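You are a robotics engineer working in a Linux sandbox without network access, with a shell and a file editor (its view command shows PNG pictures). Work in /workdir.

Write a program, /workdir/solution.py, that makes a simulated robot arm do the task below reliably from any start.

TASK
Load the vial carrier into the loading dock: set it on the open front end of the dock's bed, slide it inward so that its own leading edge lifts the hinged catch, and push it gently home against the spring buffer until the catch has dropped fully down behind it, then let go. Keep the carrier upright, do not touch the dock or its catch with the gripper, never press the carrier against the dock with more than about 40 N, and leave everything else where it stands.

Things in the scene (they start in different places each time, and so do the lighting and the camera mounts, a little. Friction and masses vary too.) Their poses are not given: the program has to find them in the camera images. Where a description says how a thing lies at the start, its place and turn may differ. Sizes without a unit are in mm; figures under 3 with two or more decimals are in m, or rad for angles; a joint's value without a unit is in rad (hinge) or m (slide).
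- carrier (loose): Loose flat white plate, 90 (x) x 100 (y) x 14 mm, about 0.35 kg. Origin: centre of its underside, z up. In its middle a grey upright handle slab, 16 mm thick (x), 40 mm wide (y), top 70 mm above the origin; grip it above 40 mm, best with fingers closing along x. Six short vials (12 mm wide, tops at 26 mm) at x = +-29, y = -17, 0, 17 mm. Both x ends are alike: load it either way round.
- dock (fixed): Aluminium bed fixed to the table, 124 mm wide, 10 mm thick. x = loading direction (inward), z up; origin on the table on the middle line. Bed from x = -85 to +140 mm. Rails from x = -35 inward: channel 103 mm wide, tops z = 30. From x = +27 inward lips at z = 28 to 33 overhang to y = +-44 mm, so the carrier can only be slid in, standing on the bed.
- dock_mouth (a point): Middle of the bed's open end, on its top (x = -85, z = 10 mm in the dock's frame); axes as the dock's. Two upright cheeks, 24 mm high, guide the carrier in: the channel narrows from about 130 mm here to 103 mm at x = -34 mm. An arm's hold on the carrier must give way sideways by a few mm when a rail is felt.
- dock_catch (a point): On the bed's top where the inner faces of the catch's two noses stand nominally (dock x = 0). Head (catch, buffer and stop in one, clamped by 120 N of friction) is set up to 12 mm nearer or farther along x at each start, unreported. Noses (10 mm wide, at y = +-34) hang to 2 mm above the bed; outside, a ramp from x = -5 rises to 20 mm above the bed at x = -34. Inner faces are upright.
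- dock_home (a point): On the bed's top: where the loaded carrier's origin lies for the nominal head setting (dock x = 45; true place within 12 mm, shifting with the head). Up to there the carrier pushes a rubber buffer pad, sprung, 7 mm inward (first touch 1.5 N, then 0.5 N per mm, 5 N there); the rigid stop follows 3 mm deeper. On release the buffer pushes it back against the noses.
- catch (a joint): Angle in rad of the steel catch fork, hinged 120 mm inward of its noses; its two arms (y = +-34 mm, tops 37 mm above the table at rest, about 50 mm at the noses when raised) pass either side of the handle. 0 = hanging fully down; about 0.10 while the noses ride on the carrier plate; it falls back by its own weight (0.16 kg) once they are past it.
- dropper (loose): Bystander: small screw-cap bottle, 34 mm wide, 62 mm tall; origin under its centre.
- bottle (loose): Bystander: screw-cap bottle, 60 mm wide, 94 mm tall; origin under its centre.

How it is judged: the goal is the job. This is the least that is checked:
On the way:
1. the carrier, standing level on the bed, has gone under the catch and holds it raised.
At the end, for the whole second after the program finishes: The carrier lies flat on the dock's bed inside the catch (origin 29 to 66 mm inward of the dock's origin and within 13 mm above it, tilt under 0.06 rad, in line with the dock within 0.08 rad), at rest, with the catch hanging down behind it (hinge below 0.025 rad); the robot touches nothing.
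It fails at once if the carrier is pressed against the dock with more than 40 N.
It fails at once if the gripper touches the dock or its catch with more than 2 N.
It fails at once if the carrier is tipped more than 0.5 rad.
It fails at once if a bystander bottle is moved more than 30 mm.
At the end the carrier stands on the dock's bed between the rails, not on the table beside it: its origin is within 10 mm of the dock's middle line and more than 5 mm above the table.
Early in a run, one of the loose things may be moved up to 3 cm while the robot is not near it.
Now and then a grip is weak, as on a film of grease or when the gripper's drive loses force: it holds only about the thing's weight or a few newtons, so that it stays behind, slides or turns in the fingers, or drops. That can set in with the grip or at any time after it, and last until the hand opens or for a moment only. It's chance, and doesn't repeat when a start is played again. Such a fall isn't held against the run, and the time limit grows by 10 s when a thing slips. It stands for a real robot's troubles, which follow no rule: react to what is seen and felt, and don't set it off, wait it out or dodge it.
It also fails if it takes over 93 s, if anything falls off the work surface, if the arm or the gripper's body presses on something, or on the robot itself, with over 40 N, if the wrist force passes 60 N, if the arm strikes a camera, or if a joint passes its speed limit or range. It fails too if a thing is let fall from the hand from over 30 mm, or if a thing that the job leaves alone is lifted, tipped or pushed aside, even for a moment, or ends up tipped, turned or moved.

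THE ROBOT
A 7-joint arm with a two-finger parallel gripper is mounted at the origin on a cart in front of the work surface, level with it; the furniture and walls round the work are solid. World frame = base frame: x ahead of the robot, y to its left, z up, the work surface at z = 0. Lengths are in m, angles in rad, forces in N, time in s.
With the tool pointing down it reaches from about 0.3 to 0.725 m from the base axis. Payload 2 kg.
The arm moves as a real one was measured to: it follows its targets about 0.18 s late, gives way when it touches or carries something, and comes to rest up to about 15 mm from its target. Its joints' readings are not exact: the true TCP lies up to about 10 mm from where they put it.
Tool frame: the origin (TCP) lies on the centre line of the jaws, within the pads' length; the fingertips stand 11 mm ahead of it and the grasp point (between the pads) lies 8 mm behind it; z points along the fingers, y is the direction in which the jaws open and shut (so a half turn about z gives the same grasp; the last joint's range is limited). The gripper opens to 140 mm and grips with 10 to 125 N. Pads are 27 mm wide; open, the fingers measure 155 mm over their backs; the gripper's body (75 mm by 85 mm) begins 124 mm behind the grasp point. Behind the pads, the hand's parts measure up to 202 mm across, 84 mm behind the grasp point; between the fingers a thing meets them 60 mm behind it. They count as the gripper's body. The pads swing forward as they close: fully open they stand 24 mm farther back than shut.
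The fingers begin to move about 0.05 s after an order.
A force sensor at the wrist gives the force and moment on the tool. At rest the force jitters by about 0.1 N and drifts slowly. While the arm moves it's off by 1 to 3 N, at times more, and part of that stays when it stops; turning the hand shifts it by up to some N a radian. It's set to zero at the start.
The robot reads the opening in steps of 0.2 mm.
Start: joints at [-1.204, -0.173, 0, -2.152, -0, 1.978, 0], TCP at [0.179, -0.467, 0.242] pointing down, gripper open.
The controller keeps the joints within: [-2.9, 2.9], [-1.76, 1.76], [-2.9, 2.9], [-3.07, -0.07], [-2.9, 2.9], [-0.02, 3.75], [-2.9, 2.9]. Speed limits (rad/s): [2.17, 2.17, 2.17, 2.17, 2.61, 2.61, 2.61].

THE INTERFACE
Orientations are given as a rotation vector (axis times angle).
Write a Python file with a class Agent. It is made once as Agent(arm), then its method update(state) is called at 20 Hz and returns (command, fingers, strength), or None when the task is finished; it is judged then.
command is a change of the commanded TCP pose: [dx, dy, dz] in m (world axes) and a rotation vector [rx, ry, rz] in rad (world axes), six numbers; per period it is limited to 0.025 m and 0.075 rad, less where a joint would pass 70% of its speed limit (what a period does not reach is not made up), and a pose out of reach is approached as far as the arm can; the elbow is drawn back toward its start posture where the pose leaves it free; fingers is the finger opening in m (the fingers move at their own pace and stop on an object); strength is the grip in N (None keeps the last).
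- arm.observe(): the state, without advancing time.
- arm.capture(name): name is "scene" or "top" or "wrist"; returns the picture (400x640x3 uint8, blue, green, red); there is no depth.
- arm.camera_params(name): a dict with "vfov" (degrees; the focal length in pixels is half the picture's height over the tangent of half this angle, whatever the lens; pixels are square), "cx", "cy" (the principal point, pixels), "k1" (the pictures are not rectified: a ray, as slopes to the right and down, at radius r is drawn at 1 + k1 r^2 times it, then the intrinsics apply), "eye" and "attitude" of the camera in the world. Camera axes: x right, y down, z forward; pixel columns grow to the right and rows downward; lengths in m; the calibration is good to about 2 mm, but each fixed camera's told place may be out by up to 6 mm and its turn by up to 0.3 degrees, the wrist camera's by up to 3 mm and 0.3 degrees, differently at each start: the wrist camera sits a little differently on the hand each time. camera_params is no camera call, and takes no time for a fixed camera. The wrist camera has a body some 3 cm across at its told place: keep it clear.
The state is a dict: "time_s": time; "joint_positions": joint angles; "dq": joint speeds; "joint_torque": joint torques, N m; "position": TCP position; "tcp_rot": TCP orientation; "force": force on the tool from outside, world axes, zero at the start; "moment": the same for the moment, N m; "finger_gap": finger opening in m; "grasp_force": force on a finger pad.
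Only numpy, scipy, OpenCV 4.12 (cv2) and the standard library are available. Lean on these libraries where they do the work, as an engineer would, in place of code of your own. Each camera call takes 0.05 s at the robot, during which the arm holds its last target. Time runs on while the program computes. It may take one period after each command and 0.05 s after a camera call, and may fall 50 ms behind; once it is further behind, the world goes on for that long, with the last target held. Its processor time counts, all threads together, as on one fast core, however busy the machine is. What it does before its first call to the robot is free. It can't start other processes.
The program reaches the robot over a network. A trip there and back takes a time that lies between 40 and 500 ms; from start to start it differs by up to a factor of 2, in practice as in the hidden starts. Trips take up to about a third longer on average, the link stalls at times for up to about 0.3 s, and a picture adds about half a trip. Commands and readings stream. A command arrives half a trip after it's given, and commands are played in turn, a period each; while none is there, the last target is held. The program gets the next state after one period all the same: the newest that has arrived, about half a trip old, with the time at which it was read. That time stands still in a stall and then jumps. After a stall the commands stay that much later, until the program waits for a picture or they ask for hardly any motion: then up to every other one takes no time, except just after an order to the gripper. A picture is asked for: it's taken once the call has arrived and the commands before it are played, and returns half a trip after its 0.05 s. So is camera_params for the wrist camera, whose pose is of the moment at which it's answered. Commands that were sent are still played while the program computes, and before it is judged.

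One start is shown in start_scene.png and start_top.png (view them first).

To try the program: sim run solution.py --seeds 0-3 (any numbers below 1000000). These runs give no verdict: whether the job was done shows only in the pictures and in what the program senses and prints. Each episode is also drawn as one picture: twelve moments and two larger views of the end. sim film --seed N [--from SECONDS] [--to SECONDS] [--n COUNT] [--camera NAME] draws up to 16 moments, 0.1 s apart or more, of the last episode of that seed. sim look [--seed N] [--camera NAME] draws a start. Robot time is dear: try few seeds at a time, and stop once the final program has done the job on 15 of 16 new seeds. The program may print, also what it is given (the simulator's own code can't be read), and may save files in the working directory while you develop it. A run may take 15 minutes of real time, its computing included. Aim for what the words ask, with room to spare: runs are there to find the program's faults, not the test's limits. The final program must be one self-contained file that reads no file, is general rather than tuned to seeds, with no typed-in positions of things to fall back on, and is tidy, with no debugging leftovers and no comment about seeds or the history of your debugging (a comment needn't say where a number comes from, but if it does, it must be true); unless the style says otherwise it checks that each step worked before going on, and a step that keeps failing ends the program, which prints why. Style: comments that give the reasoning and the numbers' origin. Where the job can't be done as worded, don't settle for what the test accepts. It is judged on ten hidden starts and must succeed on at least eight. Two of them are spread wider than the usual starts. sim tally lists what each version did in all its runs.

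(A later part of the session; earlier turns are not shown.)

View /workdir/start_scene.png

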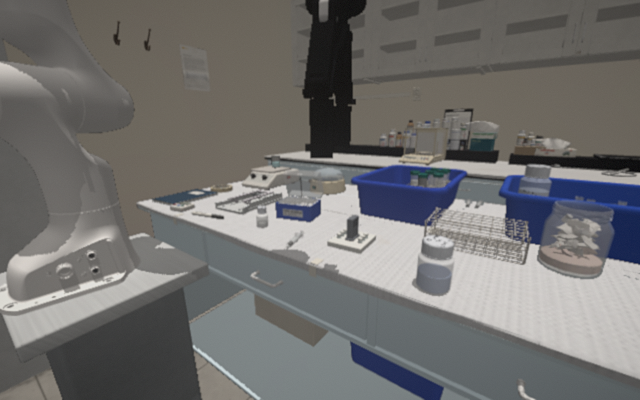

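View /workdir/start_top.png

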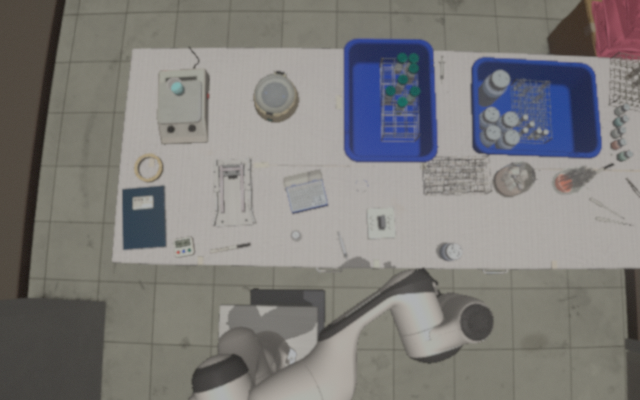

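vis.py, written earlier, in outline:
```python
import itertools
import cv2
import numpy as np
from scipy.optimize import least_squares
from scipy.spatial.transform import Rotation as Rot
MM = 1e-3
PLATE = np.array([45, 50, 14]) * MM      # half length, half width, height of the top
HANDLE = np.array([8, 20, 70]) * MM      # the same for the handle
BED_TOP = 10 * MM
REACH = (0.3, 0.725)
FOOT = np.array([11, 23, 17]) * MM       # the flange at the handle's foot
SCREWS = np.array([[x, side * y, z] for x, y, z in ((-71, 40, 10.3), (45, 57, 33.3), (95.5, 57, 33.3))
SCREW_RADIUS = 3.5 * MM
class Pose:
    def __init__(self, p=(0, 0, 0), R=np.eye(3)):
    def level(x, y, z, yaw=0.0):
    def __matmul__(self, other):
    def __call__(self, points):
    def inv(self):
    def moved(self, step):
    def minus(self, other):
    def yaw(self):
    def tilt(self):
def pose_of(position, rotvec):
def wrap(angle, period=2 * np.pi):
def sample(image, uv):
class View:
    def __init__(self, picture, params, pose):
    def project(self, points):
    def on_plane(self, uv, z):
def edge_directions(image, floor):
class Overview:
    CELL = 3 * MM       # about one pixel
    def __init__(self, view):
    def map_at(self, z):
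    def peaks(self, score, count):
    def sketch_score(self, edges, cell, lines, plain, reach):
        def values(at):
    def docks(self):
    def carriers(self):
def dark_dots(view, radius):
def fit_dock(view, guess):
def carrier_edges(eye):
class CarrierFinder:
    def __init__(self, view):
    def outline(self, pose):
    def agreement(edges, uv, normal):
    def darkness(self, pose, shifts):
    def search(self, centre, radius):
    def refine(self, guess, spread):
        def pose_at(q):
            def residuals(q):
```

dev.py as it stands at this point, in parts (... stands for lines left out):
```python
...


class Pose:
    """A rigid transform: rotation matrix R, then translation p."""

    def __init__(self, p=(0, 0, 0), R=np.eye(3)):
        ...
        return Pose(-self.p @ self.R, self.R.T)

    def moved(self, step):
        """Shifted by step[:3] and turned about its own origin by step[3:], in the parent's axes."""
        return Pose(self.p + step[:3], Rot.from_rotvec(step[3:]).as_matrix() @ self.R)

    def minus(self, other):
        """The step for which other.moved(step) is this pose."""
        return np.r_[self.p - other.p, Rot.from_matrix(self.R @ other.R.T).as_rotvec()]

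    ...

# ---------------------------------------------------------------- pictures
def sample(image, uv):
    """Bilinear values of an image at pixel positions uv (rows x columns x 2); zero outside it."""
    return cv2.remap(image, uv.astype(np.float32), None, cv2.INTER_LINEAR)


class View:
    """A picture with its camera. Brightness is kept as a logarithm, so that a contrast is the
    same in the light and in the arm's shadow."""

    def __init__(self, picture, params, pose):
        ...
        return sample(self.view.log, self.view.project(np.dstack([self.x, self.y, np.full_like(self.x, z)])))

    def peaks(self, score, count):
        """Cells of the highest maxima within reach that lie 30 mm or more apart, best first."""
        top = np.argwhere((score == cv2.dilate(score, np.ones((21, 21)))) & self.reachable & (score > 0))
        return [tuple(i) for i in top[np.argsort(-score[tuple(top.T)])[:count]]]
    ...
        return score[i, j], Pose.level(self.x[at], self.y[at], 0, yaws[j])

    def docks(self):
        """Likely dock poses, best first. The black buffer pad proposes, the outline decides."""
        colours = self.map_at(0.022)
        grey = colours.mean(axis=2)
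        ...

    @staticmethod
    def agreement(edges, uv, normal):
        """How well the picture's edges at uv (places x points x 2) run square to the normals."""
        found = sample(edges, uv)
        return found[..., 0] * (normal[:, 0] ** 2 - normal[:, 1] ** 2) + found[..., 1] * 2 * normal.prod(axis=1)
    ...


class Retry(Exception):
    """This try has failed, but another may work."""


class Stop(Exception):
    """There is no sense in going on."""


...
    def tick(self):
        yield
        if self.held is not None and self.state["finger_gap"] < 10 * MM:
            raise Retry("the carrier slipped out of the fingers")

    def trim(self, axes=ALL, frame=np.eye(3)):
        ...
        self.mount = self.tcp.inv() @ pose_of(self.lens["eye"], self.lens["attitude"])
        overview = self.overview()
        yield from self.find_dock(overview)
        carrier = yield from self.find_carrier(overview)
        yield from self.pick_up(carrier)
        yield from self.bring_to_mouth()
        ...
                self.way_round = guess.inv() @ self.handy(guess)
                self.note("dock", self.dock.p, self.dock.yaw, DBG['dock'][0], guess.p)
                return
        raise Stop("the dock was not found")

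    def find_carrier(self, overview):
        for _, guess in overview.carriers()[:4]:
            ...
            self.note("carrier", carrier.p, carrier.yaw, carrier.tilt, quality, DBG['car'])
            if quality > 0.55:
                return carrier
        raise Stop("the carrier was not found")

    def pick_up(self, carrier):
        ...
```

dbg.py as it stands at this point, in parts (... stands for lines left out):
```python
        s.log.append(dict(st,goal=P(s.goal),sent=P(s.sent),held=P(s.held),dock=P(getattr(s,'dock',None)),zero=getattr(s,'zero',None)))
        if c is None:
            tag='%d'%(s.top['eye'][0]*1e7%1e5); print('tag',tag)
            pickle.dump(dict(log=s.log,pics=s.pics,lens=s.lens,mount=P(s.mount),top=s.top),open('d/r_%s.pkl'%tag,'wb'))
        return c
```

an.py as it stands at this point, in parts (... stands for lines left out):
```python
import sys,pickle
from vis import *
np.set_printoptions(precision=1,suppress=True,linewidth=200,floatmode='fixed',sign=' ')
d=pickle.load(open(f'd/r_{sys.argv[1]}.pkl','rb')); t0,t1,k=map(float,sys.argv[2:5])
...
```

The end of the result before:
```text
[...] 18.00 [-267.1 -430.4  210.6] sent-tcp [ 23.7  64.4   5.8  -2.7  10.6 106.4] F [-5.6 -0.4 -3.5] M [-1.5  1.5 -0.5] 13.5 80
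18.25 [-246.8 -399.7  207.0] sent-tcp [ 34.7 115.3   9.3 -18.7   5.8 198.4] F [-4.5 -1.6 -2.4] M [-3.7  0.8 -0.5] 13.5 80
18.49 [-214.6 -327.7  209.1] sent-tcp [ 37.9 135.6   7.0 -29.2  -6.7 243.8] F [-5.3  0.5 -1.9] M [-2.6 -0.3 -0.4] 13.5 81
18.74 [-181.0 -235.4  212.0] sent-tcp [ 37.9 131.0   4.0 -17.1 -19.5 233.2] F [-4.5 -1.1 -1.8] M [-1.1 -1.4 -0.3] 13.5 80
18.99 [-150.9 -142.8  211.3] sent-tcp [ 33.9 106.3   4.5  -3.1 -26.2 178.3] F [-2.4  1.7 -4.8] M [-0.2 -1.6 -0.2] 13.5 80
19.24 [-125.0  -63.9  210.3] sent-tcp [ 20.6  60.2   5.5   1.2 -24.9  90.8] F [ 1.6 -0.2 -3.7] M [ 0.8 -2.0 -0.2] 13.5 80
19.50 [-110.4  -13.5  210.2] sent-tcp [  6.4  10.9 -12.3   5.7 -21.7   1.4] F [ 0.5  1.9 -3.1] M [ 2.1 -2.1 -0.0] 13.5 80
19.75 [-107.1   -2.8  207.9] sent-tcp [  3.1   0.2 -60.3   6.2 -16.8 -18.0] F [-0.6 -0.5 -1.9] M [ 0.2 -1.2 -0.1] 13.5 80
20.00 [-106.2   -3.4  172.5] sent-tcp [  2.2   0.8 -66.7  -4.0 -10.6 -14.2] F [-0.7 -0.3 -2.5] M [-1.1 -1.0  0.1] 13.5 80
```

```bash
cd /workdir; cat > solution.py <<'E'
"""Load the vial carrier into the loading dock.

The top camera gives rough places; the wrist camera gives exact ones (the dock by its screws, the
carrier by its edges). Carrier-in-hand and dock are measured in one wrist picture just before
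setting down, so the errors of the camera mount and of the joint readings cancel. From there on
the arm goes by feel: down to the bed, inward to the stop, and a light tug to prove that the catch
has dropped. After a slip or a jam it lets go safely, looks for the carrier again and carries on.

Units are m, rad, N and s. Each step is a generator that yields once per control period.
"""
import itertools
from collections import deque

import cv2
import numpy as np
from scipy.optimize import least_squares
from scipy.spatial.transform import Rotation as Rot

cv2.setNumThreads(1)    # the time of all threads is charged, so more of them gain nothing

MM = 1e-3
PERIOD = 0.05

# From the task text.
PLATE = np.array([45, 50, 14]) * MM         # half length, half width, height of the top
HANDLE = np.array([8, 20, 70]) * MM         # the same for the handle
BED_TOP = 10 * MM
HOME_X = (33 * MM, 57 * MM)                 # loaded carrier along the dock: 45 mm, +-12 for the head
REACH = (0.3, 0.725)
# Measured in wrist pictures.
FOOT = np.array([11, 23, 17]) * MM          # the flange at the handle's foot
SCREWS = np.array([[x, side * y, z] for x, y, z in ((-71, 40.4, 11), (45, 57, 36), (95.5, 57, 36))
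                   for side in (1, -1)]) * MM       # dark screw heads on the dock's bed and lips
SCREW_RADIUS = 3.5 * MM


# ------------------------------------------------------------------------------------ geometry
class Pose:
    """A rigid transform: rotation matrix R, then translation p."""

    def __init__(self, p=(0, 0, 0), R=np.eye(3)):
        self.p, self.R = np.array(p, float), R

    @staticmethod
    def level(x, y, z, yaw):
        return Pose((x, y, z), Rot.from_euler("z", yaw).as_matrix())

    @staticmethod
    def of(position, rotvec):
        return Pose(position, Rot.from_rotvec(rotvec).as_matrix())

    def __matmul__(self, other):
        return Pose(self(other.p), self.R @ other.R)

    def __call__(self, points):
        return np.einsum("...j,ij->...i", points, self.R) + self.p

    def inv(self):
        return Pose(-self.p @ self.R, self.R.T)

    def moved(self, step):
        """Shifted by step[:3] and turned about its own origin by step[3:], in the parent's axes."""
        return Pose(self.p + step[:3], Rot.from_rotvec(step[3:]).as_matrix() @ self.R)

    def minus(self, other):
        """The step for which other.moved(step) is this pose."""
        return np.r_[self.p - other.p, Rot.from_matrix(self.R @ other.R.T).as_rotvec()]

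    def raised(self, dz):
        return Pose(self.p + (0, 0, dz), self.R)

    def at_height(self, z):
        return self.raised(z - self.p[2])

    def levelled(self):
        return Pose.level(*self.p, self.yaw)

    @property
    def yaw(self):
        return np.arctan2(self.R[1, 0], self.R[0, 0])

    @property
    def tilt(self):
        return np.arccos(np.clip(self.R[2, 2], -1, 1))


def wrap(angle):
    return (angle + np.pi) % (2 * np.pi) - np.pi


def beyond(value, low, high):
    """By how much a value lies outside a band."""
    return value - np.clip(value, low, high)


# ------------------------------------------------------------------------------------ pictures
def sample(image, uv):
    """Bilinear values of an image at pixel positions uv (rows x columns x 2); zero outside it."""
    return cv2.remap(image, uv.astype(np.float32), None, cv2.INTER_LINEAR)


def blur(image, sigma):
    return cv2.GaussianBlur(image, (0, 0), sigma)


def ring(image, radius):
    """For each pixel the values at twelve places round it, darkest first."""
    return np.sort([np.roll(image, (round(radius * np.sin(a)), round(radius * np.cos(a))), (0, 1))
                    for a in np.arange(12) * np.pi / 6], axis=0)


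def edge_directions(colours, floor):
    """Per pixel (cos 2a, sin 2a, 1) of the gradient's angle a, faded out below the slope `floor`.
    The faint edge of white on white so counts as much as a shadow's hard one, whatever its sign."""
    gx, gy = (cv2.Scharr(colours, cv2.CV_32F, *d, scale=1 / 32) for d in ((1, 0), (0, 1)))
    xx, yy, xy = (cv2.transform(g, np.full((1, 3), 1 / 3)) for g in (gx * gx, gy * gy, gx * gy))
    return np.dstack([xx - yy, 2 * xy, xx + yy]) / (xx + yy + floor ** 2)[..., None]


class View:
    """A picture with its camera. Brightness is kept as a logarithm, so that a contrast is the
    same in the light and in the arm's shadow."""

    def __init__(self, picture, lens, pose):
        self.log = np.log(picture.astype(np.float32) + 8)       # the 8 tames the noise of black
        self.pose, self.inverse = pose, pose.inv()
        self.focal = picture.shape[0] / 2 / np.tan(np.radians(lens["vfov"]) / 2)
        self.centre = np.array([lens["cx"], lens["cy"]])
        self.k1 = lens["k1"]

    def project(self, points):
        local = self.inverse(points)
        slope = local[..., :2] / local[..., 2:]
        return self.centre + self.focal * slope * (1 + self.k1 * (slope ** 2).sum(-1, keepdims=True))

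    def on_plane(self, uv, z):
        """Where the rays of pixels uv meet the level plane at height z, as x + iy."""
        drawn = slope = (uv - self.centre) / self.focal
        for _ in range(5):
            slope = drawn / (1 + self.k1 * (slope ** 2).sum(-1, keepdims=True))
        ray = np.c_[slope, np.ones(len(slope))] @ self.pose.R.T
        return (self.pose.p + ray * (z - self.pose.p[2]) / ray[:, 2:])[:, :2] @ [1, 1j]


# ---------------------------------------------------------- rough places, from the top camera
class Overview:
    """The top picture, redrawn as a map of all that the arm can reach in front of it."""
    CELL = 3 * MM       # about one pixel

    def __init__(self, view):
        self.view = view
        self.x, self.y = np.meshgrid(np.arange(0.15, 0.9, self.CELL), np.arange(-0.85, 0.85, self.CELL))
        radius = np.hypot(self.x, self.y)
        # The margin is for the dock's buffer, which lies farther out than the hand has to go.
        self.reachable = (radius > REACH[0]) & (radius < REACH[1] + 0.06)

    def map_at(self, z):
        return sample(self.view.log, self.view.project(np.dstack([self.x, self.y, np.full_like(self.x, z)])))

    def peaks(self, score, count):
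        """Cells of the highest maxima within reach that lie 30 mm or more apart, best first."""
        top = np.argwhere((score == cv2.dilate(score, np.ones((21, 21)))) & self.reachable & (score > 0))
        return [tuple(i) for i in top[np.argsort(-score[tuple(top.T)])[:count]]]

    def match(self, edges, cell, play, lines, plain):
        """Best score and pose of a sketch (in mm) placed within `play` cells of `cell` at any turn.
        The sketch's `lines` (x0, y0, x1, y1) should be edges; its `plain` points should have none."""
        points, normals = [], []
        for x0, y0, x1, y1 in lines:
            n = int(np.hypot(x1 - x0, y1 - y0) / 6) + 1
            points += list(np.linspace(complex(x0, y0), complex(x1, y1), n))
            normals += [np.arctan2(y1 - y0, x1 - x0) + np.pi / 2] * n
        yaws = np.radians(np.arange(-180, 180, 4))
        shift = np.arange(-play, play + 1)
        places = (cell[1] + shift + 1j * (cell[0] + shift[:, None])).ravel()

        def values(at):
            z = places[:, None, None] + np.exp(1j * yaws)[:, None] * np.array(at) * MM / self.CELL
            z = z.reshape(-1, len(at))
            return sample(edges, np.dstack([z.real, z.imag])).reshape(len(places), len(yaws), len(at), 3)

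        on_lines, angle = values(points), 2 * (yaws[:, None] + normals)
        score = (on_lines[..., 0] * np.cos(angle) + on_lines[..., 1] * np.sin(angle)).mean(axis=2)
        score -= 0.5 * values(plain)[..., 2].mean(axis=2)
        i, j = np.unravel_index(score.argmax(), score.shape)
        at = int(places[i].imag), int(places[i].real)
        return score[i, j], Pose.level(self.x[at], self.y[at], 0, yaws[j])

    def docks(self):
        """Likely dock poses, best first. The black buffer pad proposes, the outline decides."""
        colours = self.map_at(0.022)
        grey = colours.mean(axis=2)
        spot = blur(grey, 5) - blur(grey, 1.2)
        edges = blur(edge_directions(colours, 0.015), 1.2)
        pad = 90        # mm from the dock's origin; the sketch is centred on it
        lines = [(84 - pad, -12, 84 - pad, 12), (135 - pad, -40, 135 - pad, 40)]    # pad, head's back
        for s in (1, -1):
            lines += [(-30 - pad, s * y, 110 - pad, s * y) for y in (29, 40, 52, 62)]       # arm, rail
            lines += [(-85 - pad, s * 68, -35 - pad, s * 55)] * 2   # cheek; doubled, as it is short
        plain = [complex(x - pad, y) for x in range(-70, 65, 10) for y in (-12, 0, 12)]     # bed
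        plain += [complex(x - pad, y) for x in range(-40, 120, 15) for y in (-82, 82)]      # table
        found = [self.match(edges, cell, 1, lines, plain) for cell in self.peaks(spot, 30)]
        return [pose @ Pose((-pad * MM, 0, 0)) for _, pose in sorted(found, key=lambda f: -f[0])]

    def carriers(self):
        """Likely carrier poses, best first. The dark handle proposes, the outline decides."""
        colours = self.map_at(0.045)
        grey = colours.mean(axis=2)
        # The darkest quarter of the ring on the plate is passed over: a shadow may lie there.
        spot = np.minimum(ring(blur(grey, 1.0), 11)[3] - blur(grey, 2.0), 1.0)
        # Plate and handle are colourless, so they show the light's tint, like most of the map.
        tint = cv2.blur(colours - grey[..., None], (15, 15))
        tint = np.linalg.norm(tint - np.median(tint[self.reachable], axis=0), axis=2)
        spot -= 3 * np.maximum(tint - 0.06, 0)
        edges = blur(edge_directions(self.map_at(0.022), 0.004), 0.8)
        a, b = PLATE[:2] / MM
        lines = []
        for s in (1, -1):
            lines += [(s * a, 6 - b, s * a, b - 6), (6 - a, s * b, a - 6, s * b)]           # plate
            lines += [(s * 10, -15, s * 10, 15), (-5, s * 22, 5, s * 22)] * 2               # handle
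        plain = [complex(x, y) for x in (-30, -22, 22, 30) for y in (-36, 36)]
        found = []
        for cell in self.peaks(spot, 20):
            score, pose = self.match(edges, cell, 3, lines, plain)
            found.append((score + min(2 * spot[cell], 0.5), pose))
        return [pose for _, pose in sorted(found, key=lambda f: -f[0])]


# --------------------------------------------------------- exact poses, from the wrist camera
def dark_dots(view, radius):
    """Centres of the dark spots of about this radius (pixels) that have lighter ground all round."""
    grey = blur(view.log.mean(axis=2), 0.7)
    outer = radius * 1.25 + 1.5
    ground = ring(grey, outer)[0]
    score = blur(ground - cv2.dilate(grey, cv2.getStructuringElement(cv2.MORPH_ELLIPSE, (3, 3))), 0.8)
    n = int(outer) + 1
    dv, du = np.mgrid[-n:n + 1, -n:n + 1]
    dots = []
    for v, u in np.argwhere((score > 0.08) & (score == cv2.dilate(score, np.ones((9, 9))))):
        patch = grey[max(v - n, 0):v + n + 1, max(u - n, 0):u + n + 1]
        if patch.shape == du.shape:
            depth = (ground[v, u] - patch) / max(ground[v, u] - grey[v, u], 0.01)
            weight = np.clip(depth - 0.3, 0, 0.5) * (np.hypot(du, dv) <= outer) + 1e-9
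            dots.append((u + np.average(du, weights=weight), v + np.average(dv, weights=weight)))
    return np.array(dots).reshape(-1, 2)


def fit_dock(view, guess):
    """The dock's pose from its screws, or None unless four or more of them agree."""
    dots = dark_dots(view, SCREW_RADIUS * view.focal / np.linalg.norm(guess.p - view.pose.p))
    model = SCREWS[:, :2] @ [1, 1j]
    spots = np.array([view.on_plane(dots, guess.p[2] + z) for z in SCREWS[:, 2]])
    near = abs(spots - (guess(SCREWS)[:, :2] @ [1, 1j])[:, None]) < 40 * MM
    best, found, matches = 0, np.zeros(len(SCREWS), bool), None
    # Every pairing of two screws with two dots proposes a pose; the other screws vote on it.
    for a, b in itertools.combinations(range(len(SCREWS)), 2):
        for first, second in itertools.product(spots[a, near[a]], spots[b, near[b]]):
            turn = (second - first) / (model[b] - model[a])
            if abs(abs(turn) - 1) < 0.06 and abs(wrap(np.angle(turn) - guess.yaw)) < 0.25:
                misses = abs(spots - (first + turn * (model - model[a]))[:, None])
                hit = misses.min(axis=1) < 3 * MM
                score = hit.sum() - misses.min(axis=1)[hit].sum()
                if score > best:
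                    best, found, matches = score, hit, dots[misses.argmin(axis=1)[hit]]
    if found.sum() < 4:
        return None

    def residuals(step):
        # The camera's told attitude was seen to be out by up to 0.02 rad. A slight tilt is allowed
        # for that, or it would turn up as a false yaw.
        return np.r_[(view.project(guess.moved(step)(SCREWS[found])) - matches).ravel(), 15 * step[3:5]]

    fit = least_squares(residuals, np.zeros(6), x_scale=[MM] * 3 + [0.01] * 3, loss="soft_l1", f_scale=0.3)
    return guess.moved(fit.x).levelled() if np.sqrt(np.mean(fit.fun ** 2)) < 0.8 else None


def carrier_edges(eye):
    """Points on the carrier's edges that show from `eye`, and the edges' directions, in its frame."""
    lines = []      # start, end, spacing; the handle is sampled more densely, as it always shows well
    # Heights at which a box's side shows an edge when it faces the eye, and when it faces away.
    for (a, b, top), facing, spacing in ((PLATE, [0, PLATE[2]], 4 * MM), (FOOT, [PLATE[2]], 2 * MM),
                                         (HANDLE, [HANDLE[2]], 2 * MM)):
        c, d = a - 3 * MM, b - 3 * MM       # short of the rounded corners
        for s in (1, -1):
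            lines += [((s * a, -d, z), (s * a, d, z), spacing) for z in (facing if s * eye[0] > a else [top])]
            lines += [((-c, s * b, z), (c, s * b, z), spacing) for z in (facing if s * eye[1] > b else [top])]
    for sx, sy in itertools.product((1, -1), repeat=2):
        if (sx * eye[0] > HANDLE[0]) != (sy * eye[1] > HANDLE[1]):      # upright edge on the outline
            x, y = (sx, sy) * (HANDLE[:2] - 0.6 * MM)
            lines.append(((x, y, 25 * MM), (x, y, HANDLE[2] - 5 * MM), 2 * MM))
    points, along = [], []
    for start, end, spacing in lines:
        span, sight = np.subtract(end, start), eye - start
        direction = span / np.linalg.norm(span)
        apparent = np.sqrt(max(span @ span - (span @ sight) ** 2 / (sight @ sight), 0))
        n = int(apparent / spacing) + 1
        points.append(np.linspace(start, end, n))
        along.append(np.tile(direction, (n, 1)))
    points, along = np.vstack(points), np.vstack(along)
    rays = points[:, None] + (eye - points)[:, None] * np.linspace(0, 0.3, 30)[:, None]
    behind_handle = (abs(rays) < HANDLE - MM).all(axis=2).any(axis=1)
    return points[~behind_handle], along[~behind_handle]


class CarrierFinder:
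    """Lays the carrier's edges over a wrist picture. A fit is a pose and its quality: the mean
    agreement of the edge points with the picture, 1 at best and about 0 on clutter."""
    # How far a guess may be out, along and about the carrier's own axes.
    UPRIGHT = np.array([10 * MM, 10 * MM, 5 * MM, 0.015, 0.015, 0.1])
    FALLEN = np.array([10 * MM, 10 * MM, 30 * MM, 0.2, 0.2, 0.1])
    HELD = np.array([3 * MM, 8 * MM, 10 * MM, 0.1, 0.01, 0.01])     # the pads fix x, pitch and yaw

    def __init__(self, view):
        self.view = view
        self.edges = edge_directions(blur(view.log, 0.7), 0.008)
        self.wide_edges = blur(self.edges, 1.5)
        # Edges are pinned down in plain brightness: the logarithm pulls them to their dark side.
        self.linear = blur(np.exp(view.log), 0.6)

    def outline(self, pose):
        """The edge points, their pixels and their normals in the picture."""
        points, along = carrier_edges(pose.inv()(self.view.pose.p))
        uv = self.view.project(pose(points))
        tangent = self.view.project(pose(points + along * MM)) - uv
        return points, uv, tangent[:, ::-1] * [1, -1] / (np.linalg.norm(tangent, axis=1, keepdims=True) + 1e-9)

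    @staticmethod
    def agreement(edges, uv, normal):
        """How well the picture's edges at uv (places x points x 2) run square to the normals."""
        found = sample(edges, uv)
        nu, nv = normal.T.astype(np.float32)
        return found[..., 0] * (nu * nu - nv * nv) + found[..., 1] * (2 * nu * nv)

    def shortlist(self, guesses, radius, count):
        """The best few guesses, each after the level shift within `radius` that suits it best."""
        n = int(radius / (2.5 * MM))
        shifts = (np.mgrid[-n:n + 1, -n:n + 1].reshape(2, -1).T * 2.5 * MM).astype(np.float32)
        found = []
        for pose in guesses:
            points, uv, normal = (a[::2] for a in self.outline(pose))
            per_x, per_y = (np.float32(self.view.project(pose(points) + d * MM) - uv) / MM for d in np.eye(3)[:2])
            moved = np.float32(uv) + shifts[:, 0, None, None] * per_x + shifts[:, 1, None, None] * per_y
            score = self.agreement(self.wide_edges, moved, normal).mean(axis=1)
            found.append((score.max(), Pose(pose.p + (*shifts[score.argmax()], 0), pose.R)))
        return [pose for _, pose in sorted(found, key=lambda f: -f[0])[:count]]

    def refine(self, guess, spread):
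        """Pull the edges on to the picture's, searching across them in ever narrower windows."""
        step = np.zeros(6)
        for window in (5, 3.5, 2, 1.5):     # pixels
            points, uv, normal = self.outline(guess @ Pose().moved(step))
            offsets = np.arange(-window, window + 0.01, 0.25)
            probes = uv + offsets[:, None, None] * normal
            rise = sample(self.linear, probes + 0.6 * normal) - sample(self.linear, probes - 0.6 * normal)
            aligned = np.maximum(self.agreement(self.edges, probes, normal), 0)
            nearness = np.exp(-0.5 * (offsets[:, None] / window) ** 2)
            pick = (np.sqrt(np.linalg.norm(rise, axis=2)) * aligned * nearness).argmax(axis=0)
            weight = aligned[pick, np.arange(len(pick))] ** 2 * (abs(offsets[pick]) < window)
            target = uv + offsets[pick, None] * normal

            def residuals(q):
                miss = ((self.view.project((guess @ Pose().moved(q))(points)) - target) * normal).sum(axis=1)
                softened = miss / (1 + (3 * miss / window) ** 2) ** 0.25    # stray edges pull less
                return np.r_[weight * softened, 2 * q / spread]

            step = least_squares(residuals, step, x_scale=[MM] * 3 + [0.02] * 3, max_nfev=6).x
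        pose = guess @ Pose().moved(step)
        _, uv, normal = self.outline(pose)
        return pose, self.agreement(self.edges, uv[None], normal).mean()

    def best(self, guesses, spread):
        return max((self.refine(pose, spread) for pose in guesses), key=lambda fit: fit[1])

    def upright(self, centre, radius):
        """The carrier standing at the height of `centre` and within `radius` of it, at any turn."""
        turns = [Pose.level(*centre, yaw) for yaw in np.radians(np.arange(0, 180, 5))]
        return self.best(self.shortlist(turns, radius, 3), self.UPRIGHT)

    def fallen(self, centre, radius):
        """The carrier after a fall: it may lean on the dock or lie on top of something."""
        turns = [Pose.level(*centre[:2], z, yaw) for z in (0.005, 0.05) for yaw in np.radians(np.arange(0, 180, 6))]
        leans = [(0, 0)] + [(r * np.cos(a), r * np.sin(a)) for r in (0.15, 0.3) for a in np.arange(8) * np.pi / 4]
        guesses = [pose.moved(np.r_[0, 0, 0, lean, 0]) for pose in self.shortlist(turns, radius, 5) for lean in leans]
        pose, _ = self.best(self.shortlist(guesses, 0.02, 5), self.FALLEN)
        return self.refine(pose, self.FALLEN)

    def held(self, expected):
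        """The carrier in the hand. It may have slid down, or turned about the pads' axis."""
        pivot = Pose((0, 0, 55 * MM))
        slips = [expected @ pivot @ Pose.of((0, 0, -drop), (roll, 0, 0)) @ pivot.inv()
                 for drop in (0, 8 * MM, 16 * MM, 24 * MM) for roll in np.arange(-0.3, 0.31, 0.06)]
        kept, slipped = self.refine(expected, self.HELD), self.best(self.shortlist(slips, 3 * MM, 1), self.HELD)
        return slipped if slipped[1] > kept[1] + 0.05 else kept


# ------------------------------------------------------------------------------------- the job
# The hand in the carrier's frame: fingers close along x, and their tips, 11 mm ahead of the TCP,
# end 43 mm up the handle. On the bed that is above even the raised catch.
GRIP = Pose((0, 0, 54 * MM), np.array([[0., 1, 0], [1, 0, 0], [0, 0, -1]]))
HALF_TURN = Pose.level(0, 0, 0, np.pi)
WIDE = 0.14             # keeps the fingers out of the wrist camera's view
AJAR = 0.056            # 20 mm to spare each side of the handle, yet about within the plate's outline
STRENGTH = 80
# The tallest things on the way, a box's open lid and the bins, stand some 140 mm high in the pictures.
LOOK_HEIGHT = 0.19      # of the TCP
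CARRY_HEIGHT = 0.165    # of the carrier's underside
HOVER_HEIGHT = 0.045    # the same over the dock's mouth: above the cheeks (34 mm) and the catch (37 mm)
# The catch's ramp may begin at x = -46 mm. This leaves the leading edge 15 mm short of that and
# 24 mm on the bed, where the cheeks leave 8 mm of play each side.
SET_DOWN_X = -106 * MM
STANDS_FROM_X = -70 * MM    # from here inward the carrier's middle is 15 mm or more over the bed
# The buffer needs 6.5 N at the stop and sliding took about 2 N. The second force is for a second
# attempt. The arm's lag adds 2 to 3 N, which leaves them far below the 40 N allowed.
PUSH_FORCES = (13, 20)
TUG_FORCE = 6
GOOD_FIT = 0.55         # true fits of the free-standing carrier scored 0.75 to 0.9
TRIES = 5

EVERY_AXIS = np.ones(6)
BUT_HEIGHT = np.array([1, 1, 0, 1, 1, 1])


class Retry(Exception):
    """This try has failed, but another may work."""


class Stop(Exception):
    """There is no sense in going on."""


class Agent:
    def __init__(self, arm):
        self.arm = arm
        self.state = arm.observe()
        self.recent = deque(maxlen=4)
        # The arm is soft and sticks short of its target, so it is sent the goal plus a learnt bias.
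        self.goal = self.sent = self.tcp
        self.bias = np.zeros(6)
        self.fingers = WIDE
        self.held = None            # the carrier in the tool's frame, while it is gripped
        self.poor_grip = False      # the grip was weak or has slipped, and should be renewed
        self.last_seen = None       # where the carrier was last known to be
        self.zero = np.zeros(3)     # force reading without contact
        # Set by the job's first steps.
        self.lens = self.mount = self.lag = self.dock = self.way_round = None
        self.steps = self.job()

    def update(self, state):
        self.state = state
        if not self.recent or state["time_s"] > self.recent[-1][0]:
            self.recent.append((state["time_s"], self.tcp))
        try:
            next(self.steps)
        except StopIteration:
            return None
        except Stop as reason:
            print(f"Stopped: {reason}.")
            return None
        step = self.goal.moved(self.bias).minus(self.sent)
        step /= max(1, np.linalg.norm(step[:3]) / 0.024, np.linalg.norm(step[3:]) / 0.07)   # period's limits
        self.sent = self.sent.moved(step)
        return step, self.fingers, STRENGTH

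    # --------------------------------------------------------------------------------- sensing
    @property
    def tcp(self):
        return Pose.of(self.state["position"], self.state["tcp_rot"])

    def wrist_view(self):
        picture = self.arm.capture("wrist")
        self.state = self.arm.observe()
        return View(picture, self.lens, self.tcp @ self.mount)

    def overview(self):
        lens = self.arm.camera_params("top")
        return Overview(View(self.arm.capture("top"), lens, Pose.of(lens["eye"], lens["attitude"])))

    def force(self):
        """The contact force on the tool, in the dock's axes."""
        return (self.state["force"] - self.zero) @ self.dock.R

    def zero_force(self):
        """The sensor's offset shifts by several N as the hand moves, so it is taken afresh."""
        readings = []
        for _ in range(4):
            yield from self.tick()
            readings.append(self.state["force"])
        self.zero = np.mean(readings, axis=0)

    def depth(self):
        """How far along the dock the held carrier is."""
        return self.dock.inv()(self.tcp(self.held.p))[0]

    def stands_on_bed(self, carrier):
        x, y, z = self.dock.inv()(carrier.p)
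        return (-80 * MM < x < HOME_X[1] + 9 * MM and abs(y) < 10 * MM and abs(z - BED_TOP) < 7 * MM
                and carrier.tilt < 0.06 and abs(np.sin(carrier.yaw - self.dock.yaw)) < 0.15)

    # ---------------------------------------------------------------------------------- moving
    def tick(self):
        """One control period, with a watch on the grip."""
        yield
        if self.held is not None:
            if self.state["finger_gap"] < HANDLE[0]:        # half the handle's thickness
                self.held = None
                raise Retry("the carrier slipped out of the fingers")
            self.last_seen = self.tcp @ self.held
            if self.state["grasp_force"] < STRENGTH / 3:
                self.poor_grip = True

    def trim(self, axes, frame=np.eye(3)):
        """Integrate the pose error along the chosen axes of a frame into the bias. The gain is a
        third of the inverse lag: with more, the sticking joints were seen to hunt."""
        error = self.goal.minus(self.tcp).reshape(2, 3) @ frame * np.reshape(axes, (2, 3))
        limit = np.repeat([25 * MM, 0.13], 3)
        self.bias = np.clip(self.bias + PERIOD / (3 * self.lag) * (error @ frame.T).ravel(), -limit, limit)

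    def move(self, goal, speed=0.45, trim=None):
        """A smooth straight move. Its peaks (0.9 rad/s, 1.2 m/s^2) keep the joints well below the
        70 % of their speed limits at which commands would be cut short."""
        start, span = self.goal, goal.minus(self.goal)
        distance = np.linalg.norm(span[:3])
        seconds = max(1.5 * distance / speed, 1.5 * np.linalg.norm(span[3:]) / 0.9, np.sqrt(6 * distance / 1.2))
        n = int(seconds / PERIOD) + 1
        for t in np.arange(1, n + 1) / n:
            self.goal = start.moved(span * t * t * (3 - 2 * t))
            if trim is not None:
                self.trim(trim)
            yield from self.tick()

    def rise(self, z):
        if self.goal.p[2] < z - 5 * MM:
            yield from self.move(self.goal.at_height(z))

    def rest(self):
        """Wait until the last command has taken effect and the hand stands all but still."""
        start = self.state["time_s"]
        for _ in range(60):
            yield from self.tick()
            (then, before), (now, after) = self.recent[0], self.recent[-1]
            if now - start > self.lag and (abs(after.minus(before)) < (now - then) * np.repeat([8 * MM, 0.03], 3)).all():
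                return

    def settle(self, tolerance):
        """Trim until the hand is on its goal. Three times the tolerance still does, after 2 s."""
        yield from self.rest()
        limit = np.repeat([tolerance, 0.012], 3)
        for _ in range(40):
            if (abs(self.goal.minus(self.tcp)) < limit).all():
                return
            self.trim(EVERY_AXIS)
            yield from self.tick()
        if (abs(self.goal.minus(self.tcp)) > 3 * limit).any():
            raise Retry("the hand does not reach its goal")

    def set_fingers(self, opening):
        """Order an opening and wait until the fingers have it or have stopped on something."""
        self.fingers = opening
        gaps = deque(maxlen=4)
        for _ in range(50):
            yield from self.tick()
            gaps.append(self.state["finger_gap"])
            on_handle = opening == 0 and gaps[-1] < 3 * HANDLE[0]
            if len(gaps) == gaps.maxlen and np.ptp(gaps) < 0.5 * MM and (on_handle or abs(gaps[-1] - opening) < 3 * MM):
                return

    def touch_down(self, floor):
        """Lower the held carrier until it is felt to stand; `floor` is where that is expected."""
        yield from self.zero_force()
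        start = self.goal
        while True:
            to_go = self.goal(self.held.p)[2] - floor
            # Near the floor the carrier's weight (3.4 N) going off the hand is proof enough.
            if self.force()[2] > (3 if to_go < 4 * MM else 6):
                return
            if to_go < -20 * MM:
                self.goal = start.at_height(self.tcp.p[2])
                raise Retry("nothing was felt under the carrier")
            self.goal = self.goal.raised(-PERIOD * np.clip(2 * (to_go - 2 * MM), 0.01, 0.035))
            self.trim(BUT_HEIGHT)
            yield from self.tick()

    def handy(self, pose):
        """A pose or its twin, half a turn round: whichever keeps the last joint within its range.
        That joint is at zero when the hand's x points away from the base. The 0.5 rad makes the
        choice the same for all docks that point roughly that way."""
        bearing = np.arctan2(pose.p[1], pose.p[0])
        return min((pose, pose @ HALF_TURN), key=lambda twin: abs(wrap((twin @ GRIP).yaw - bearing + 0.5)))

    def look_down_at(self, point, pose):
        """A wrist picture from straight above a point, with the hand turned as for gripping `pose`."""
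        hand = self.handy(pose.levelled()) @ GRIP
        yield from self.rise(LOOK_HEIGHT)
        self.fingers = WIDE
        yield from self.move(Pose(point - hand.R @ self.mount.p, hand.R).at_height(LOOK_HEIGHT))
        yield from self.rest()
        return self.wrist_view()

    def hand_at(self, x, z):
        """The hand's pose that puts the held carrier on the dock's middle line."""
        return self.dock @ Pose((x, 0, z)) @ self.way_round @ self.held.inv()

    # ----------------------------------------------------------------------------------- steps
    def job(self):
        home, before = self.tcp, self.state["time_s"]
        self.lens = self.arm.camera_params("wrist")
        self.state = self.arm.observe()
        self.mount = self.tcp.inv() @ Pose.of(self.lens["eye"], self.lens["attitude"])
        # That call took one network trip; the arm follows 0.18 s late, and a period goes by.
        self.lag = min(self.state["time_s"] - before, 0.6) + 0.18 + PERIOD

        overview = self.overview()
        yield from self.find_dock(overview)     # first, since the carrier may yet be moved
        for _ in range(TRIES):
            try:
                carrier = None if self.last_seen is None else (yield from self.find_carrier_again())
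                if carrier is None:
                    if self.last_seen is not None:      # get out of the top camera's way
                        yield from self.move(home)
                        yield from self.rest()
                        overview = self.overview()
                    carrier = yield from self.find_carrier(overview)
                yield from self.load(carrier)
                print("The carrier is loaded and latched.")
                return
            except Retry as reason:
                print(f"At {self.state['time_s']:.1f} s: {reason}.")
                yield from self.let_go()
        raise Stop(f"the carrier is not loaded after {TRIES} tries")

    def load(self, carrier):
        carrier = yield from self.grasp(carrier)
        if self.stands_on_bed(carrier):
            self.way_round = Pose() if np.cos(carrier.yaw - self.dock.yaw) > 0 else HALF_TURN
        else:
            self.way_round = self.dock.inv() @ self.handy(self.dock)
            yield from self.lift(carrier)
            yield from self.set_on_bed()
        for force in PUSH_FORCES:
            stop = yield from self.push_home(force)
            if (yield from self.latched(stop)):
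                break
        else:
            raise Retry("the catch does not hold the carrier")
        yield from self.let_go()
        yield from self.inspect()

    def find_dock(self, overview):
        for guess in overview.docks()[:2]:
            # A shadow's edge may spoil some screws, so there is a second look from 40 mm aside.
            for aside in (0, 40 * MM):
                view = yield from self.look_down_at(guess(SCREWS.mean(axis=0) - (aside, aside, 0)), guess)
                self.dock = fit_dock(view, guess)
                if self.dock is not None:
                    return
        raise Stop("the dock was not found")

    def find_carrier(self, overview):
        for guess in overview.carriers()[:4]:
            view = yield from self.look_down_at(guess.p, guess)
            # 30 mm that it may have been moved, and 15 mm for the top camera's error.
            carrier, quality = CarrierFinder(view).upright(guess.p, 45 * MM)
            if quality > GOOD_FIT:
                return carrier
        raise Stop("the carrier was not found")

    def find_carrier_again(self):
        """The carrier near where it was left or lost, or None."""
        near = self.last_seen
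        finder = CarrierFinder((yield from self.look_down_at(near.p, near)))
        if self.stands_on_bed(near):
            carrier, quality = self.fit_on_bed(finder, near)
            if quality > GOOD_FIT - 0.15:       # catch and lips hide a part of the plate
                return carrier
        carrier, quality = finder.upright(near.at_height(0).p, 70 * MM)
        if quality < 0.75:
            carrier, quality = max((carrier, quality), finder.fallen(near.p, 70 * MM), key=lambda fit: fit[1])
        if quality < GOOD_FIT:
            return None
        if carrier.tilt > 0.5:
            raise Stop("the carrier has fallen over")
        return carrier

    def fit_on_bed(self, finder, near):
        guess = near.levelled().at_height(self.dock.p[2] + BED_TOP)
        return finder.best(finder.shortlist([guess], 20 * MM, 1), finder.UPRIGHT)

    def grasp(self, carrier):
        """Grip the handle; returns the carrier's pose as it was gripped."""
        self.last_seen = carrier
        leaning = carrier.tilt > 0.06       # below that, a tilt is the fit's noise
        carrier = self.handy(carrier if leaning else carrier.levelled())
        self.fingers = AJAR
        hover = carrier @ GRIP.raised(42 * MM)      # fingertips 15 mm above the handle
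        yield from self.move(hover.at_height(max(LOOK_HEIGHT, hover.p[2])))
        yield from self.move(hover)
        yield from self.rest()

        # A second, closer look: it is more exact, and the carrier may have been moved meanwhile.
        finder = CarrierFinder(self.wrist_view())
        seen, quality = finder.best([carrier] + finder.shortlist([carrier], 35 * MM, 1),
                                    finder.FALLEN if leaning else finder.UPRIGHT)
        if quality < (GOOD_FIT - 0.15 if self.stands_on_bed(carrier) else GOOD_FIT):
            raise Retry("the carrier is not where it was seen")
        if np.linalg.norm(seen.p[:2] - carrier.p[:2]) > 6 * MM:
            yield from self.move(seen @ GRIP.raised(42 * MM))
            yield from self.rest()
        carrier = self.last_seen = seen if leaning else seen.levelled()
        yield from self.move(carrier @ GRIP, 0.08, trim=BUT_HEIGHT)
        yield from self.settle(2.5 * MM)

        # Closing centres the handle between the pads and squares it to them; the rest stays.
        _, y, z, roll, _, _ = (GRIP @ self.tcp.inv() @ carrier).minus(Pose())
        yield from self.zero_force()
        self.zero += (0, 0, -3.4)       # as if it carried the 0.35 kg, like the zero taken in the air
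        yield from self.set_fingers(0)
        if abs(self.state["finger_gap"] - 2 * HANDLE[0]) > 6 * MM:      # the pads give about 3 mm
            raise Retry("the fingers did not close on the handle")
        self.held, self.poor_grip = GRIP.inv() @ Pose.of((0, y, z), (roll, 0, 0)), False
        if self.state["grasp_force"] < STRENGTH / 3:
            yield from self.rest()
            if self.state["grasp_force"] < STRENGTH / 3:
                raise Retry("the grip is weak")
            self.poor_grip = False
        return carrier

    def look_in_hand(self):
        """Update the carrier's pose in the hand and note a slip; returns the picture."""
        view = self.wrist_view()
        expected = self.tcp @ self.held
        seen, quality = CarrierFinder(view).held(expected)
        x, y, z, roll, _, yaw = (expected.inv() @ seen).minus(Pose())
        if quality < 0.35:      # with the fingers in the way, true fits scored 0.55 to 0.7
            self.poor_grip = True
        elif abs(z) > 6 * MM or abs(y) > 4 * MM or abs(roll) > 0.06:
            self.held, self.poor_grip = self.tcp.inv() @ seen, True
        else:                   # height and tilt are known better from the grasp
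            self.held = self.held @ Pose.level(x, y, 0, yaw)
        return view

    def lift(self, carrier):
        """Lift a little and see that the carrier came along, while a fall would still be harmless."""
        gripped = self.goal
        yield from self.move(gripped.raised(22 * MM), 0.1)
        yield from self.rest()
        self.look_in_hand()
        if self.poor_grip:
            yield from self.touch_down(carrier.p[2])
            raise Retry("the carrier slid in the fingers")

    def set_on_bed(self):
        hover = self.hand_at(SET_DOWN_X, HOVER_HEIGHT)
        far = np.linalg.norm(hover.p[:2] - self.goal.p[:2]) > 30 * MM
        height = hover.p[2] + (CARRY_HEIGHT - HOVER_HEIGHT if far else 0)
        yield from self.rise(height)
        yield from self.move(hover.at_height(height))
        yield from self.move(hover, 0.3)
        yield from self.rest()
        view = self.look_in_hand()
        self.dock = fit_dock(view, self.dock) or self.dock      # the first look is good to about 3 mm
        yield from self.move(self.hand_at(SET_DOWN_X, HOVER_HEIGHT - 3 * MM))
        yield from self.settle(3.5 * MM)
        yield from self.touch_down(self.dock.p[2] + BED_TOP)

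    def push_home(self, limit):
        """Slide inward until the push reaches `limit`; returns the depth at which it stopped."""
        floor = self.tcp.p[2]
        force = self.force()
        while -force[0] < limit:
            depth = self.depth()
            if self.poor_grip and depth > STANDS_FROM_X:
                raise Retry("the grip is not to be trusted")
            # Under the second force the soft arm stays some 70 mm behind its goal.
            if depth > HOME_X[1] + 15 * MM or self.goal.minus(self.tcp)[:3] @ self.dock.R[:, 0] > 0.09:
                raise Retry("no stop was felt")
            # Slowly from where the buffer may be met. Give way to a rail. Keep the carrier on
            # the bed with its own weight or a little more, within 10 mm of the height of contact.
            velocity = np.array([0.04 if depth < 5 * MM else 0.02, 2 * MM * beyond(force[1], -2.5, 2.5),
                                 MM * beyond(force[2], 4, 7)])
            height = self.goal.p[2] + self.bias[2] - floor
            if not -10 * MM < height + velocity[2] * PERIOD < 0 and velocity[2] * (height + 5 * MM) > 0:
                velocity[2] = 0
            self.goal = Pose(self.goal.p + self.dock.R @ velocity * PERIOD, self.goal.R)
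            # The push would lean the soft wrist back, so its attitude is trimmed all the way.
            # Sideways the rails take over once the leading edge (x + 45 mm) is between them.
            self.trim([0, depth < -80 * MM, 0, 1, 1, 1], self.dock.R)
            yield from self.tick()
            force = (force + self.force()) / 2
        yield from self.rest()
        if self.depth() < HOME_X[0] - 5 * MM:
            raise Retry("the carrier jammed on its way in")
        return self.depth()

    def wind_up(self):
        """How far the arm is being sent past its pose along the dock, in travel and in pitch."""
        local = self.sent.minus(self.tcp).reshape(2, 3) @ self.dock.R * [[1, 0, 0], [0, 1, 0]]
        return (local @ self.dock.R.T).ravel()

    def unwind(self, step):
        """Take a part of the wind-up out of the command. Travel and pitch go together, so the
        hand stays level."""
        self.goal = Pose(self.goal.p - step[:3], self.goal.R)
        self.bias[3:] -= step[3:]

    def latched(self, stop):
        """Ease off the push into a light tug. Behind a dropped catch the carrier comes back 3 mm,
        and the grip flexes a few more; otherwise it follows the hand out."""
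        wind_up = self.wind_up()
        step = wind_up / max(np.linalg.norm(wind_up[:3]), 20 * MM) * PERIOD
        for _ in range(160):
            force = self.force()[0]
            if force > TUG_FORCE or stop - self.depth() > 15 * MM:
                break
            self.unwind(step * (0.05 if force < -5 else 0.025))
            yield from self.tick()
        yield from self.rest()
        return stop - self.depth() < 15 * MM and self.force()[0] > TUG_FORCE / 2

    def let_go(self):
        """Take the load off the hand, open it, and draw it up clear of the handle."""
        try:
            if self.held is not None and self.last_seen.p[2] > self.dock.p[2] + BED_TOP + 20 * MM:
                yield from self.touch_down(self.dock.p[2])
            if self.held is not None:
                yield from self.rest()
                wind_up = self.wind_up()
                for _ in range(10):
                    self.unwind(wind_up / 10)
                    yield from self.tick()
                yield from self.rest()
        except Retry as reason:
            print(f"While letting go: {reason}.")
        self.held = None
        yield from self.set_fingers(AJAR)
        # The bias was learnt under load, and the goal lies beyond whatever was being touched.
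        self.goal, self.bias = self.sent, np.zeros(6)
        yield from self.move(self.tcp.raised(55 * MM), 0.15)

    def inspect(self):
        """A last look: the carrier lies flat in the dock, at the depth of home."""
        yield from self.rest()
        carrier, quality = self.fit_on_bed(CarrierFinder(self.wrist_view()), self.last_seen)
        if quality < GOOD_FIT - 0.15 or not self.stands_on_bed(carrier):
            raise Retry("the carrier is not seen in the dock")
        if self.dock.inv()(carrier.p)[0] < HOME_X[0] - 4 * MM:
            raise Retry("the carrier stands short of home")
E
cat > dbg.py <<'E'


import pickle, traceback, inspect as _i
np.set_printoptions(precision=1, suppress=True, linewidth=170)
_Base = Agent
_A=[None]
def _note(*a): print('%.1f'%_A[0].state['time_s'],*a)
def _fmt(p): return '%s yaw %.3f tilt %.3f'%(p.p*1e3,p.yaw,p.tilt)
def _wf(n):
    f=getattr(CarrierFinder,n)
    def g(s,*a):
        r=f(s,*a)
        if n=='held': _note('  held',(a[0].inv()@r[0]).minus(Pose())*1e3,'q %.2f'%r[1])
        elif _i.stack()[1].function in('grasp','fit_on_bed','find_carrier','find_carrier_again'): _note(' ',n,_fmt(r[0]),'q %.2f'%r[1], _A[0].dock.inv()(r[0].p)*1e3 if _i.stack()[1].function=='fit_on_bed' else '')
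        return r
    setattr(CarrierFinder,n,g)
for _n in('upright','fallen','held','best'): _wf(_n)
_fd=fit_dock
def fit_dock(v,g):
    r=_fd(v,g); _note('  dock',r and r.minus(g)*1e3); return r
class Agent(_Base):
    def __init__(s, arm):
        s.log=[]; s.pics=[]; _A[0]=s
        cap=arm.capture
        class A:
            observe=staticmethod(arm.observe); camera_params=staticmethod(arm.camera_params)
            @staticmethod
            def capture(n):
                im=cap(n); s.pics.append((n,im,arm.observe())); return im
        s.top=arm.camera_params('top')
        super().__init__(A)
    def update(s, st):
        try: c=super().update(st)
        except Exception: print(traceback.format_exc()); c=None
        P=lambda p: None if p is None else (p.p,p.R)
        s.log.append(dict(st,goal=P(s.goal),sent=P(s.sent),held=P(s.held),dock=P(s.dock),zero=s.zero.copy()))
        if c is None or len(s.log)%400==0:
            tag='%d'%(s.top['eye'][0]*1e7%1e5)
            if c is None: print('tag',tag,'lag %.2f'%s.lag)
            if c is None or len(s.log)>=1600: pickle.dump(dict(log=s.log,pics=s.pics,lens=s.lens,mount=P(s.mount),top=s.top),open('d/r_%s.pkl'%tag,'wb'))
        return c
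def _ws(n):
    f=getattr(_Base,n)
    def g(s,*a):
        r=yield from f(s,*a)
        if n=='settle': _note(n,s.goal.minus(s.tcp)*1e3)
        else: _note(n,r if n=='latched' else '',(s.dock.inv()@s.tcp@s.held@(s.way_round or Pose())).minus(Pose())*1e3,'F',s.force())
        return r
    setattr(_Base,n,g)
for _n in('settle','touch_down','push_home','latched'): _ws(_n)
E
sed -i 's/from vis import \*/from solution import *\npose_of=Pose.of/' an.py
cat solution.py dbg.py > dev.py; sim run dev.py --seeds 2-5
```

```text
seed 2: ran (53.08 s, 2.95 s of it while the program computed)
  peaks (forces smoothed over 0.04 s; joint_speed as a share of its limit): {'wrist_N': 17.25, 'joint_speed': 0.61}
  printed:
    3.6   dock [  1.8  -4.1  -4.    0.    0.  -26.1]
    6.8   upright [ 416.3 -466.9   -3.6] yaw 1.010 tilt 0.021 q 0.89 
    9.0   best [ 418.2 -465.6   -3.3] yaw -2.126 tilt 0.016 q 0.77 
    10.3 settle [ 1.3  0.3 -2.3  3.8 -8.4  6.6]
    12.0   held [-0.5 -0.2  0.1 10.8  0.3  0.4] q 0.70
    16.4   held [ 0.2  0.1 -0.4  5.7  1.7 -0.3] q 0.73
    16.4   dock [-0.6  2.6  3.3  0.   0.   3.7]
    18.6 settle [-1.2 -0.4  3.2 -1.5  6.7  0.2]
    At 22.5 s: nothing was felt under the carrier.
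    26.9   upright [465.1 128.9  -2.1] yaw 2.955 tilt 0.014 q 0.67 
    26.9   fallen [465.9 128.7  -1.4] yaw 2.977 tilt 0.183 q 0.84 
    29.7   best [465.3 132.    4. ] yaw 2.981 tilt 0.176 q 0.77 
    31.1 settle [ 0.6  0.1  0.2 -3.7 -6.2 -3.7]
    32.9   held [-0.3 -2.4  0.3 -8.  -1.7  0.7] q 0.73
    34.6   held [ 0.  -0.   0.3 -8.5 -0.8  1.8] q 0.71
    34.6   dock [ 0.3  1.2  0.9  0.   0.  -0.6]
    36.1 settle [0.3 3.5 2.5 6.9 7.1 9.9]
    39.1 touch_down  [-102.7    1.8    6.9    1.3   -1.4    0.5] F [ 0.  -0.4  3.1]
    46.3 push_home  [48.8 -1.2  9.5 -4.3 33.5  1.8] F [-15.1  -0.3  10.4]
    48.8 latched True [43.9 -1.1  8.9  1.5 36.   0.7] F [ 7.6 -0.3  3.5]
    51.6   best [610.5 102.1  10.5] yaw 2.954 tilt 0.004 q 0.62 [45.8 -6.7 10.3]
    The carrier is loaded and latched.
    tag 43986 lag 0.27
seed 3: ran (34.15 s, 1.68 s of it while the program computed)
  peaks (forces smoothed over 0.04 s; joint_speed as a share of its limit): {'wrist_N': 16.38, 'joint_speed': 0.4}
  printed:
    3.5   dock [ 19.3   3.   -2.8   0.    0.  -35.6]
    6.7   upright [ 440.1 -405.8   -4.3] yaw 2.773 tilt 0.007 q 0.81 
    9.0   best [ 440.7 -404.7   -1.8] yaw 2.771 tilt 0.010 q 0.77 
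    10.2 settle [ 0.8 -0.6 -1.9 -3.8 -0.5 -1.8]
    12.1   held [-0.2 -0.8  0.4 17.9  3.6 -0.2] q 0.62
    16.3   held [-0.1 -0.1  0.7 16.1  0.9  1.2] q 0.62
    16.3   dock [0.2 3.6 2.8 0.  0.  7.8]
    17.6 settle [  3.2   0.2   3.   -1.1 -11.    1.7]
    20.5 touch_down  [-103.9    0.2    7.6    0.8   -5.5    0.1] F [-1.  -0.5  3.6]
    27.0 push_home  [37.1  0.9 10.6 -5.8 32.7 -0.9] F [-14.3  -0.2  11.6]
    29.6 latched True [32.   0.9 10.3 -7.3 43.6  1.7] F [7.8 0.5 2.7]
    32.6   best [533.7 132.7   9.8] yaw -3.031 tilt 0.011 q 0.60 [33.7  0.8  9.8]
    The carrier is loaded and latched.
    tag 96489 lag 0.28
seed 4: ran (35.71 s, 1.76 s of it while the program computed)
  peaks (forces smoothed over 0.04 s; joint_speed as a share of its limit): {'wrist_N': 15.71, 'joint_speed': 0.48}
  printed:
    3.6   dock [ 15.3  -3.7  -5.4   0.    0.  -28.8]
    6.7   upright [ 521.2 -418.5   -5. ] yaw 0.461 tilt 0.003 q 0.84 
    8.7   best [ 522.1 -416.2   -5. ] yaw -2.667 tilt 0.011 q 0.74 
    10.1 settle [ 1.1 -0.1 -2.1  1.2 -4.3 -8.3]
    11.8   held [ 0.1 -0.6 -0.1 18.5 -0.1  0.9] q 0.64
    16.4   held [ 0.1  0.2 -0.3 20.7 -0.5 -0.3] q 0.65
    16.4   dock [0.2 3.6 3.  0.  0.  5.4]
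    18.4 settle [ 0.9 -0.1  3.4 -1.3 -0.3  0.2]
    21.9 touch_down  [-104.6    0.7    7.6    2.1   -4.2   -0.1] F [-1.   0.   3.6]
    28.9 push_home  [49.2 -2.1 10.1 -3.8 31.2 -2.2] F [-14.7  -0.5  10.3]
    31.4 latched True [44.4 -1.3  9.4  1.4 31.6 -2.3] F [6.9 0.2 3.9]
    34.2   best [595.8 159.1   7.1] yaw 2.992 tilt 0.004 q 0.56 [46.2 -0.8  9.5]
    The carrier is loaded and latched.
    tag 3168 lag 0.27
seed 5: ran (37.48 s, 1.67 s of it while the program computed)
  peaks (forces smoothed over 0.04 s; joint_speed as a share of its limit): {'wrist_N': 15.81, 'joint_speed': 0.52}
  printed:
    3.4   dock [20.6 -2.3 -4.8  0.   0.  11.9]
    7.4   upright [ 363.6 -387.8   -3.1] yaw 1.511 tilt 0.002 q 0.78 
    9.8   best [ 366.  -386.3   -4.3] yaw -1.618 tilt 0.015 q 0.74 
    12.1 settle [-0.4  0.  -2.4  0.5 -0.   0.2]
    13.8   held [-0.8  0.5  0.7  1.4  2.5 -0.2] q 0.70
    19.0   held [0.1 0.2 0.4 2.1 1.2 0. ] q 0.68
    19.0   dock [0.4 2.1 3.5 0.  0.  3. ]
    21.2 settle [ 3.5  1.4  2.   0.7  0.9 -1.6]
    24.4 touch_down  [-103.     0.8    6.4    0.7   -5.2   -0. ] F [-1.1 -0.3  3.2]
    30.6 push_home  [ 36.    1.9   9.3 -10.3  29.2   2.3] F [-14.3   1.4  11.3]
    33.1 latched True [30.1  1.7  8.  -8.4 32.8  4.4] F [7.4 1.1 2.2]
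    36.1   best [537.  118.2   5.9] yaw 3.081 tilt 0.011 q 0.72 [32.7  0.9  7.2]
    The carrier is loaded and latched.
    tag 47359 lag 0.28
seed 2 drawn, picture: /workdir/pics/film_9_2.png
seed 3 drawn, picture: /workdir/pics/film_9_3.png
seed 4 drawn, picture: /workdir/pics/film_9_4.png
seed 5 drawn, picture: /workdir/pics/film_9_5.png
4 run
```

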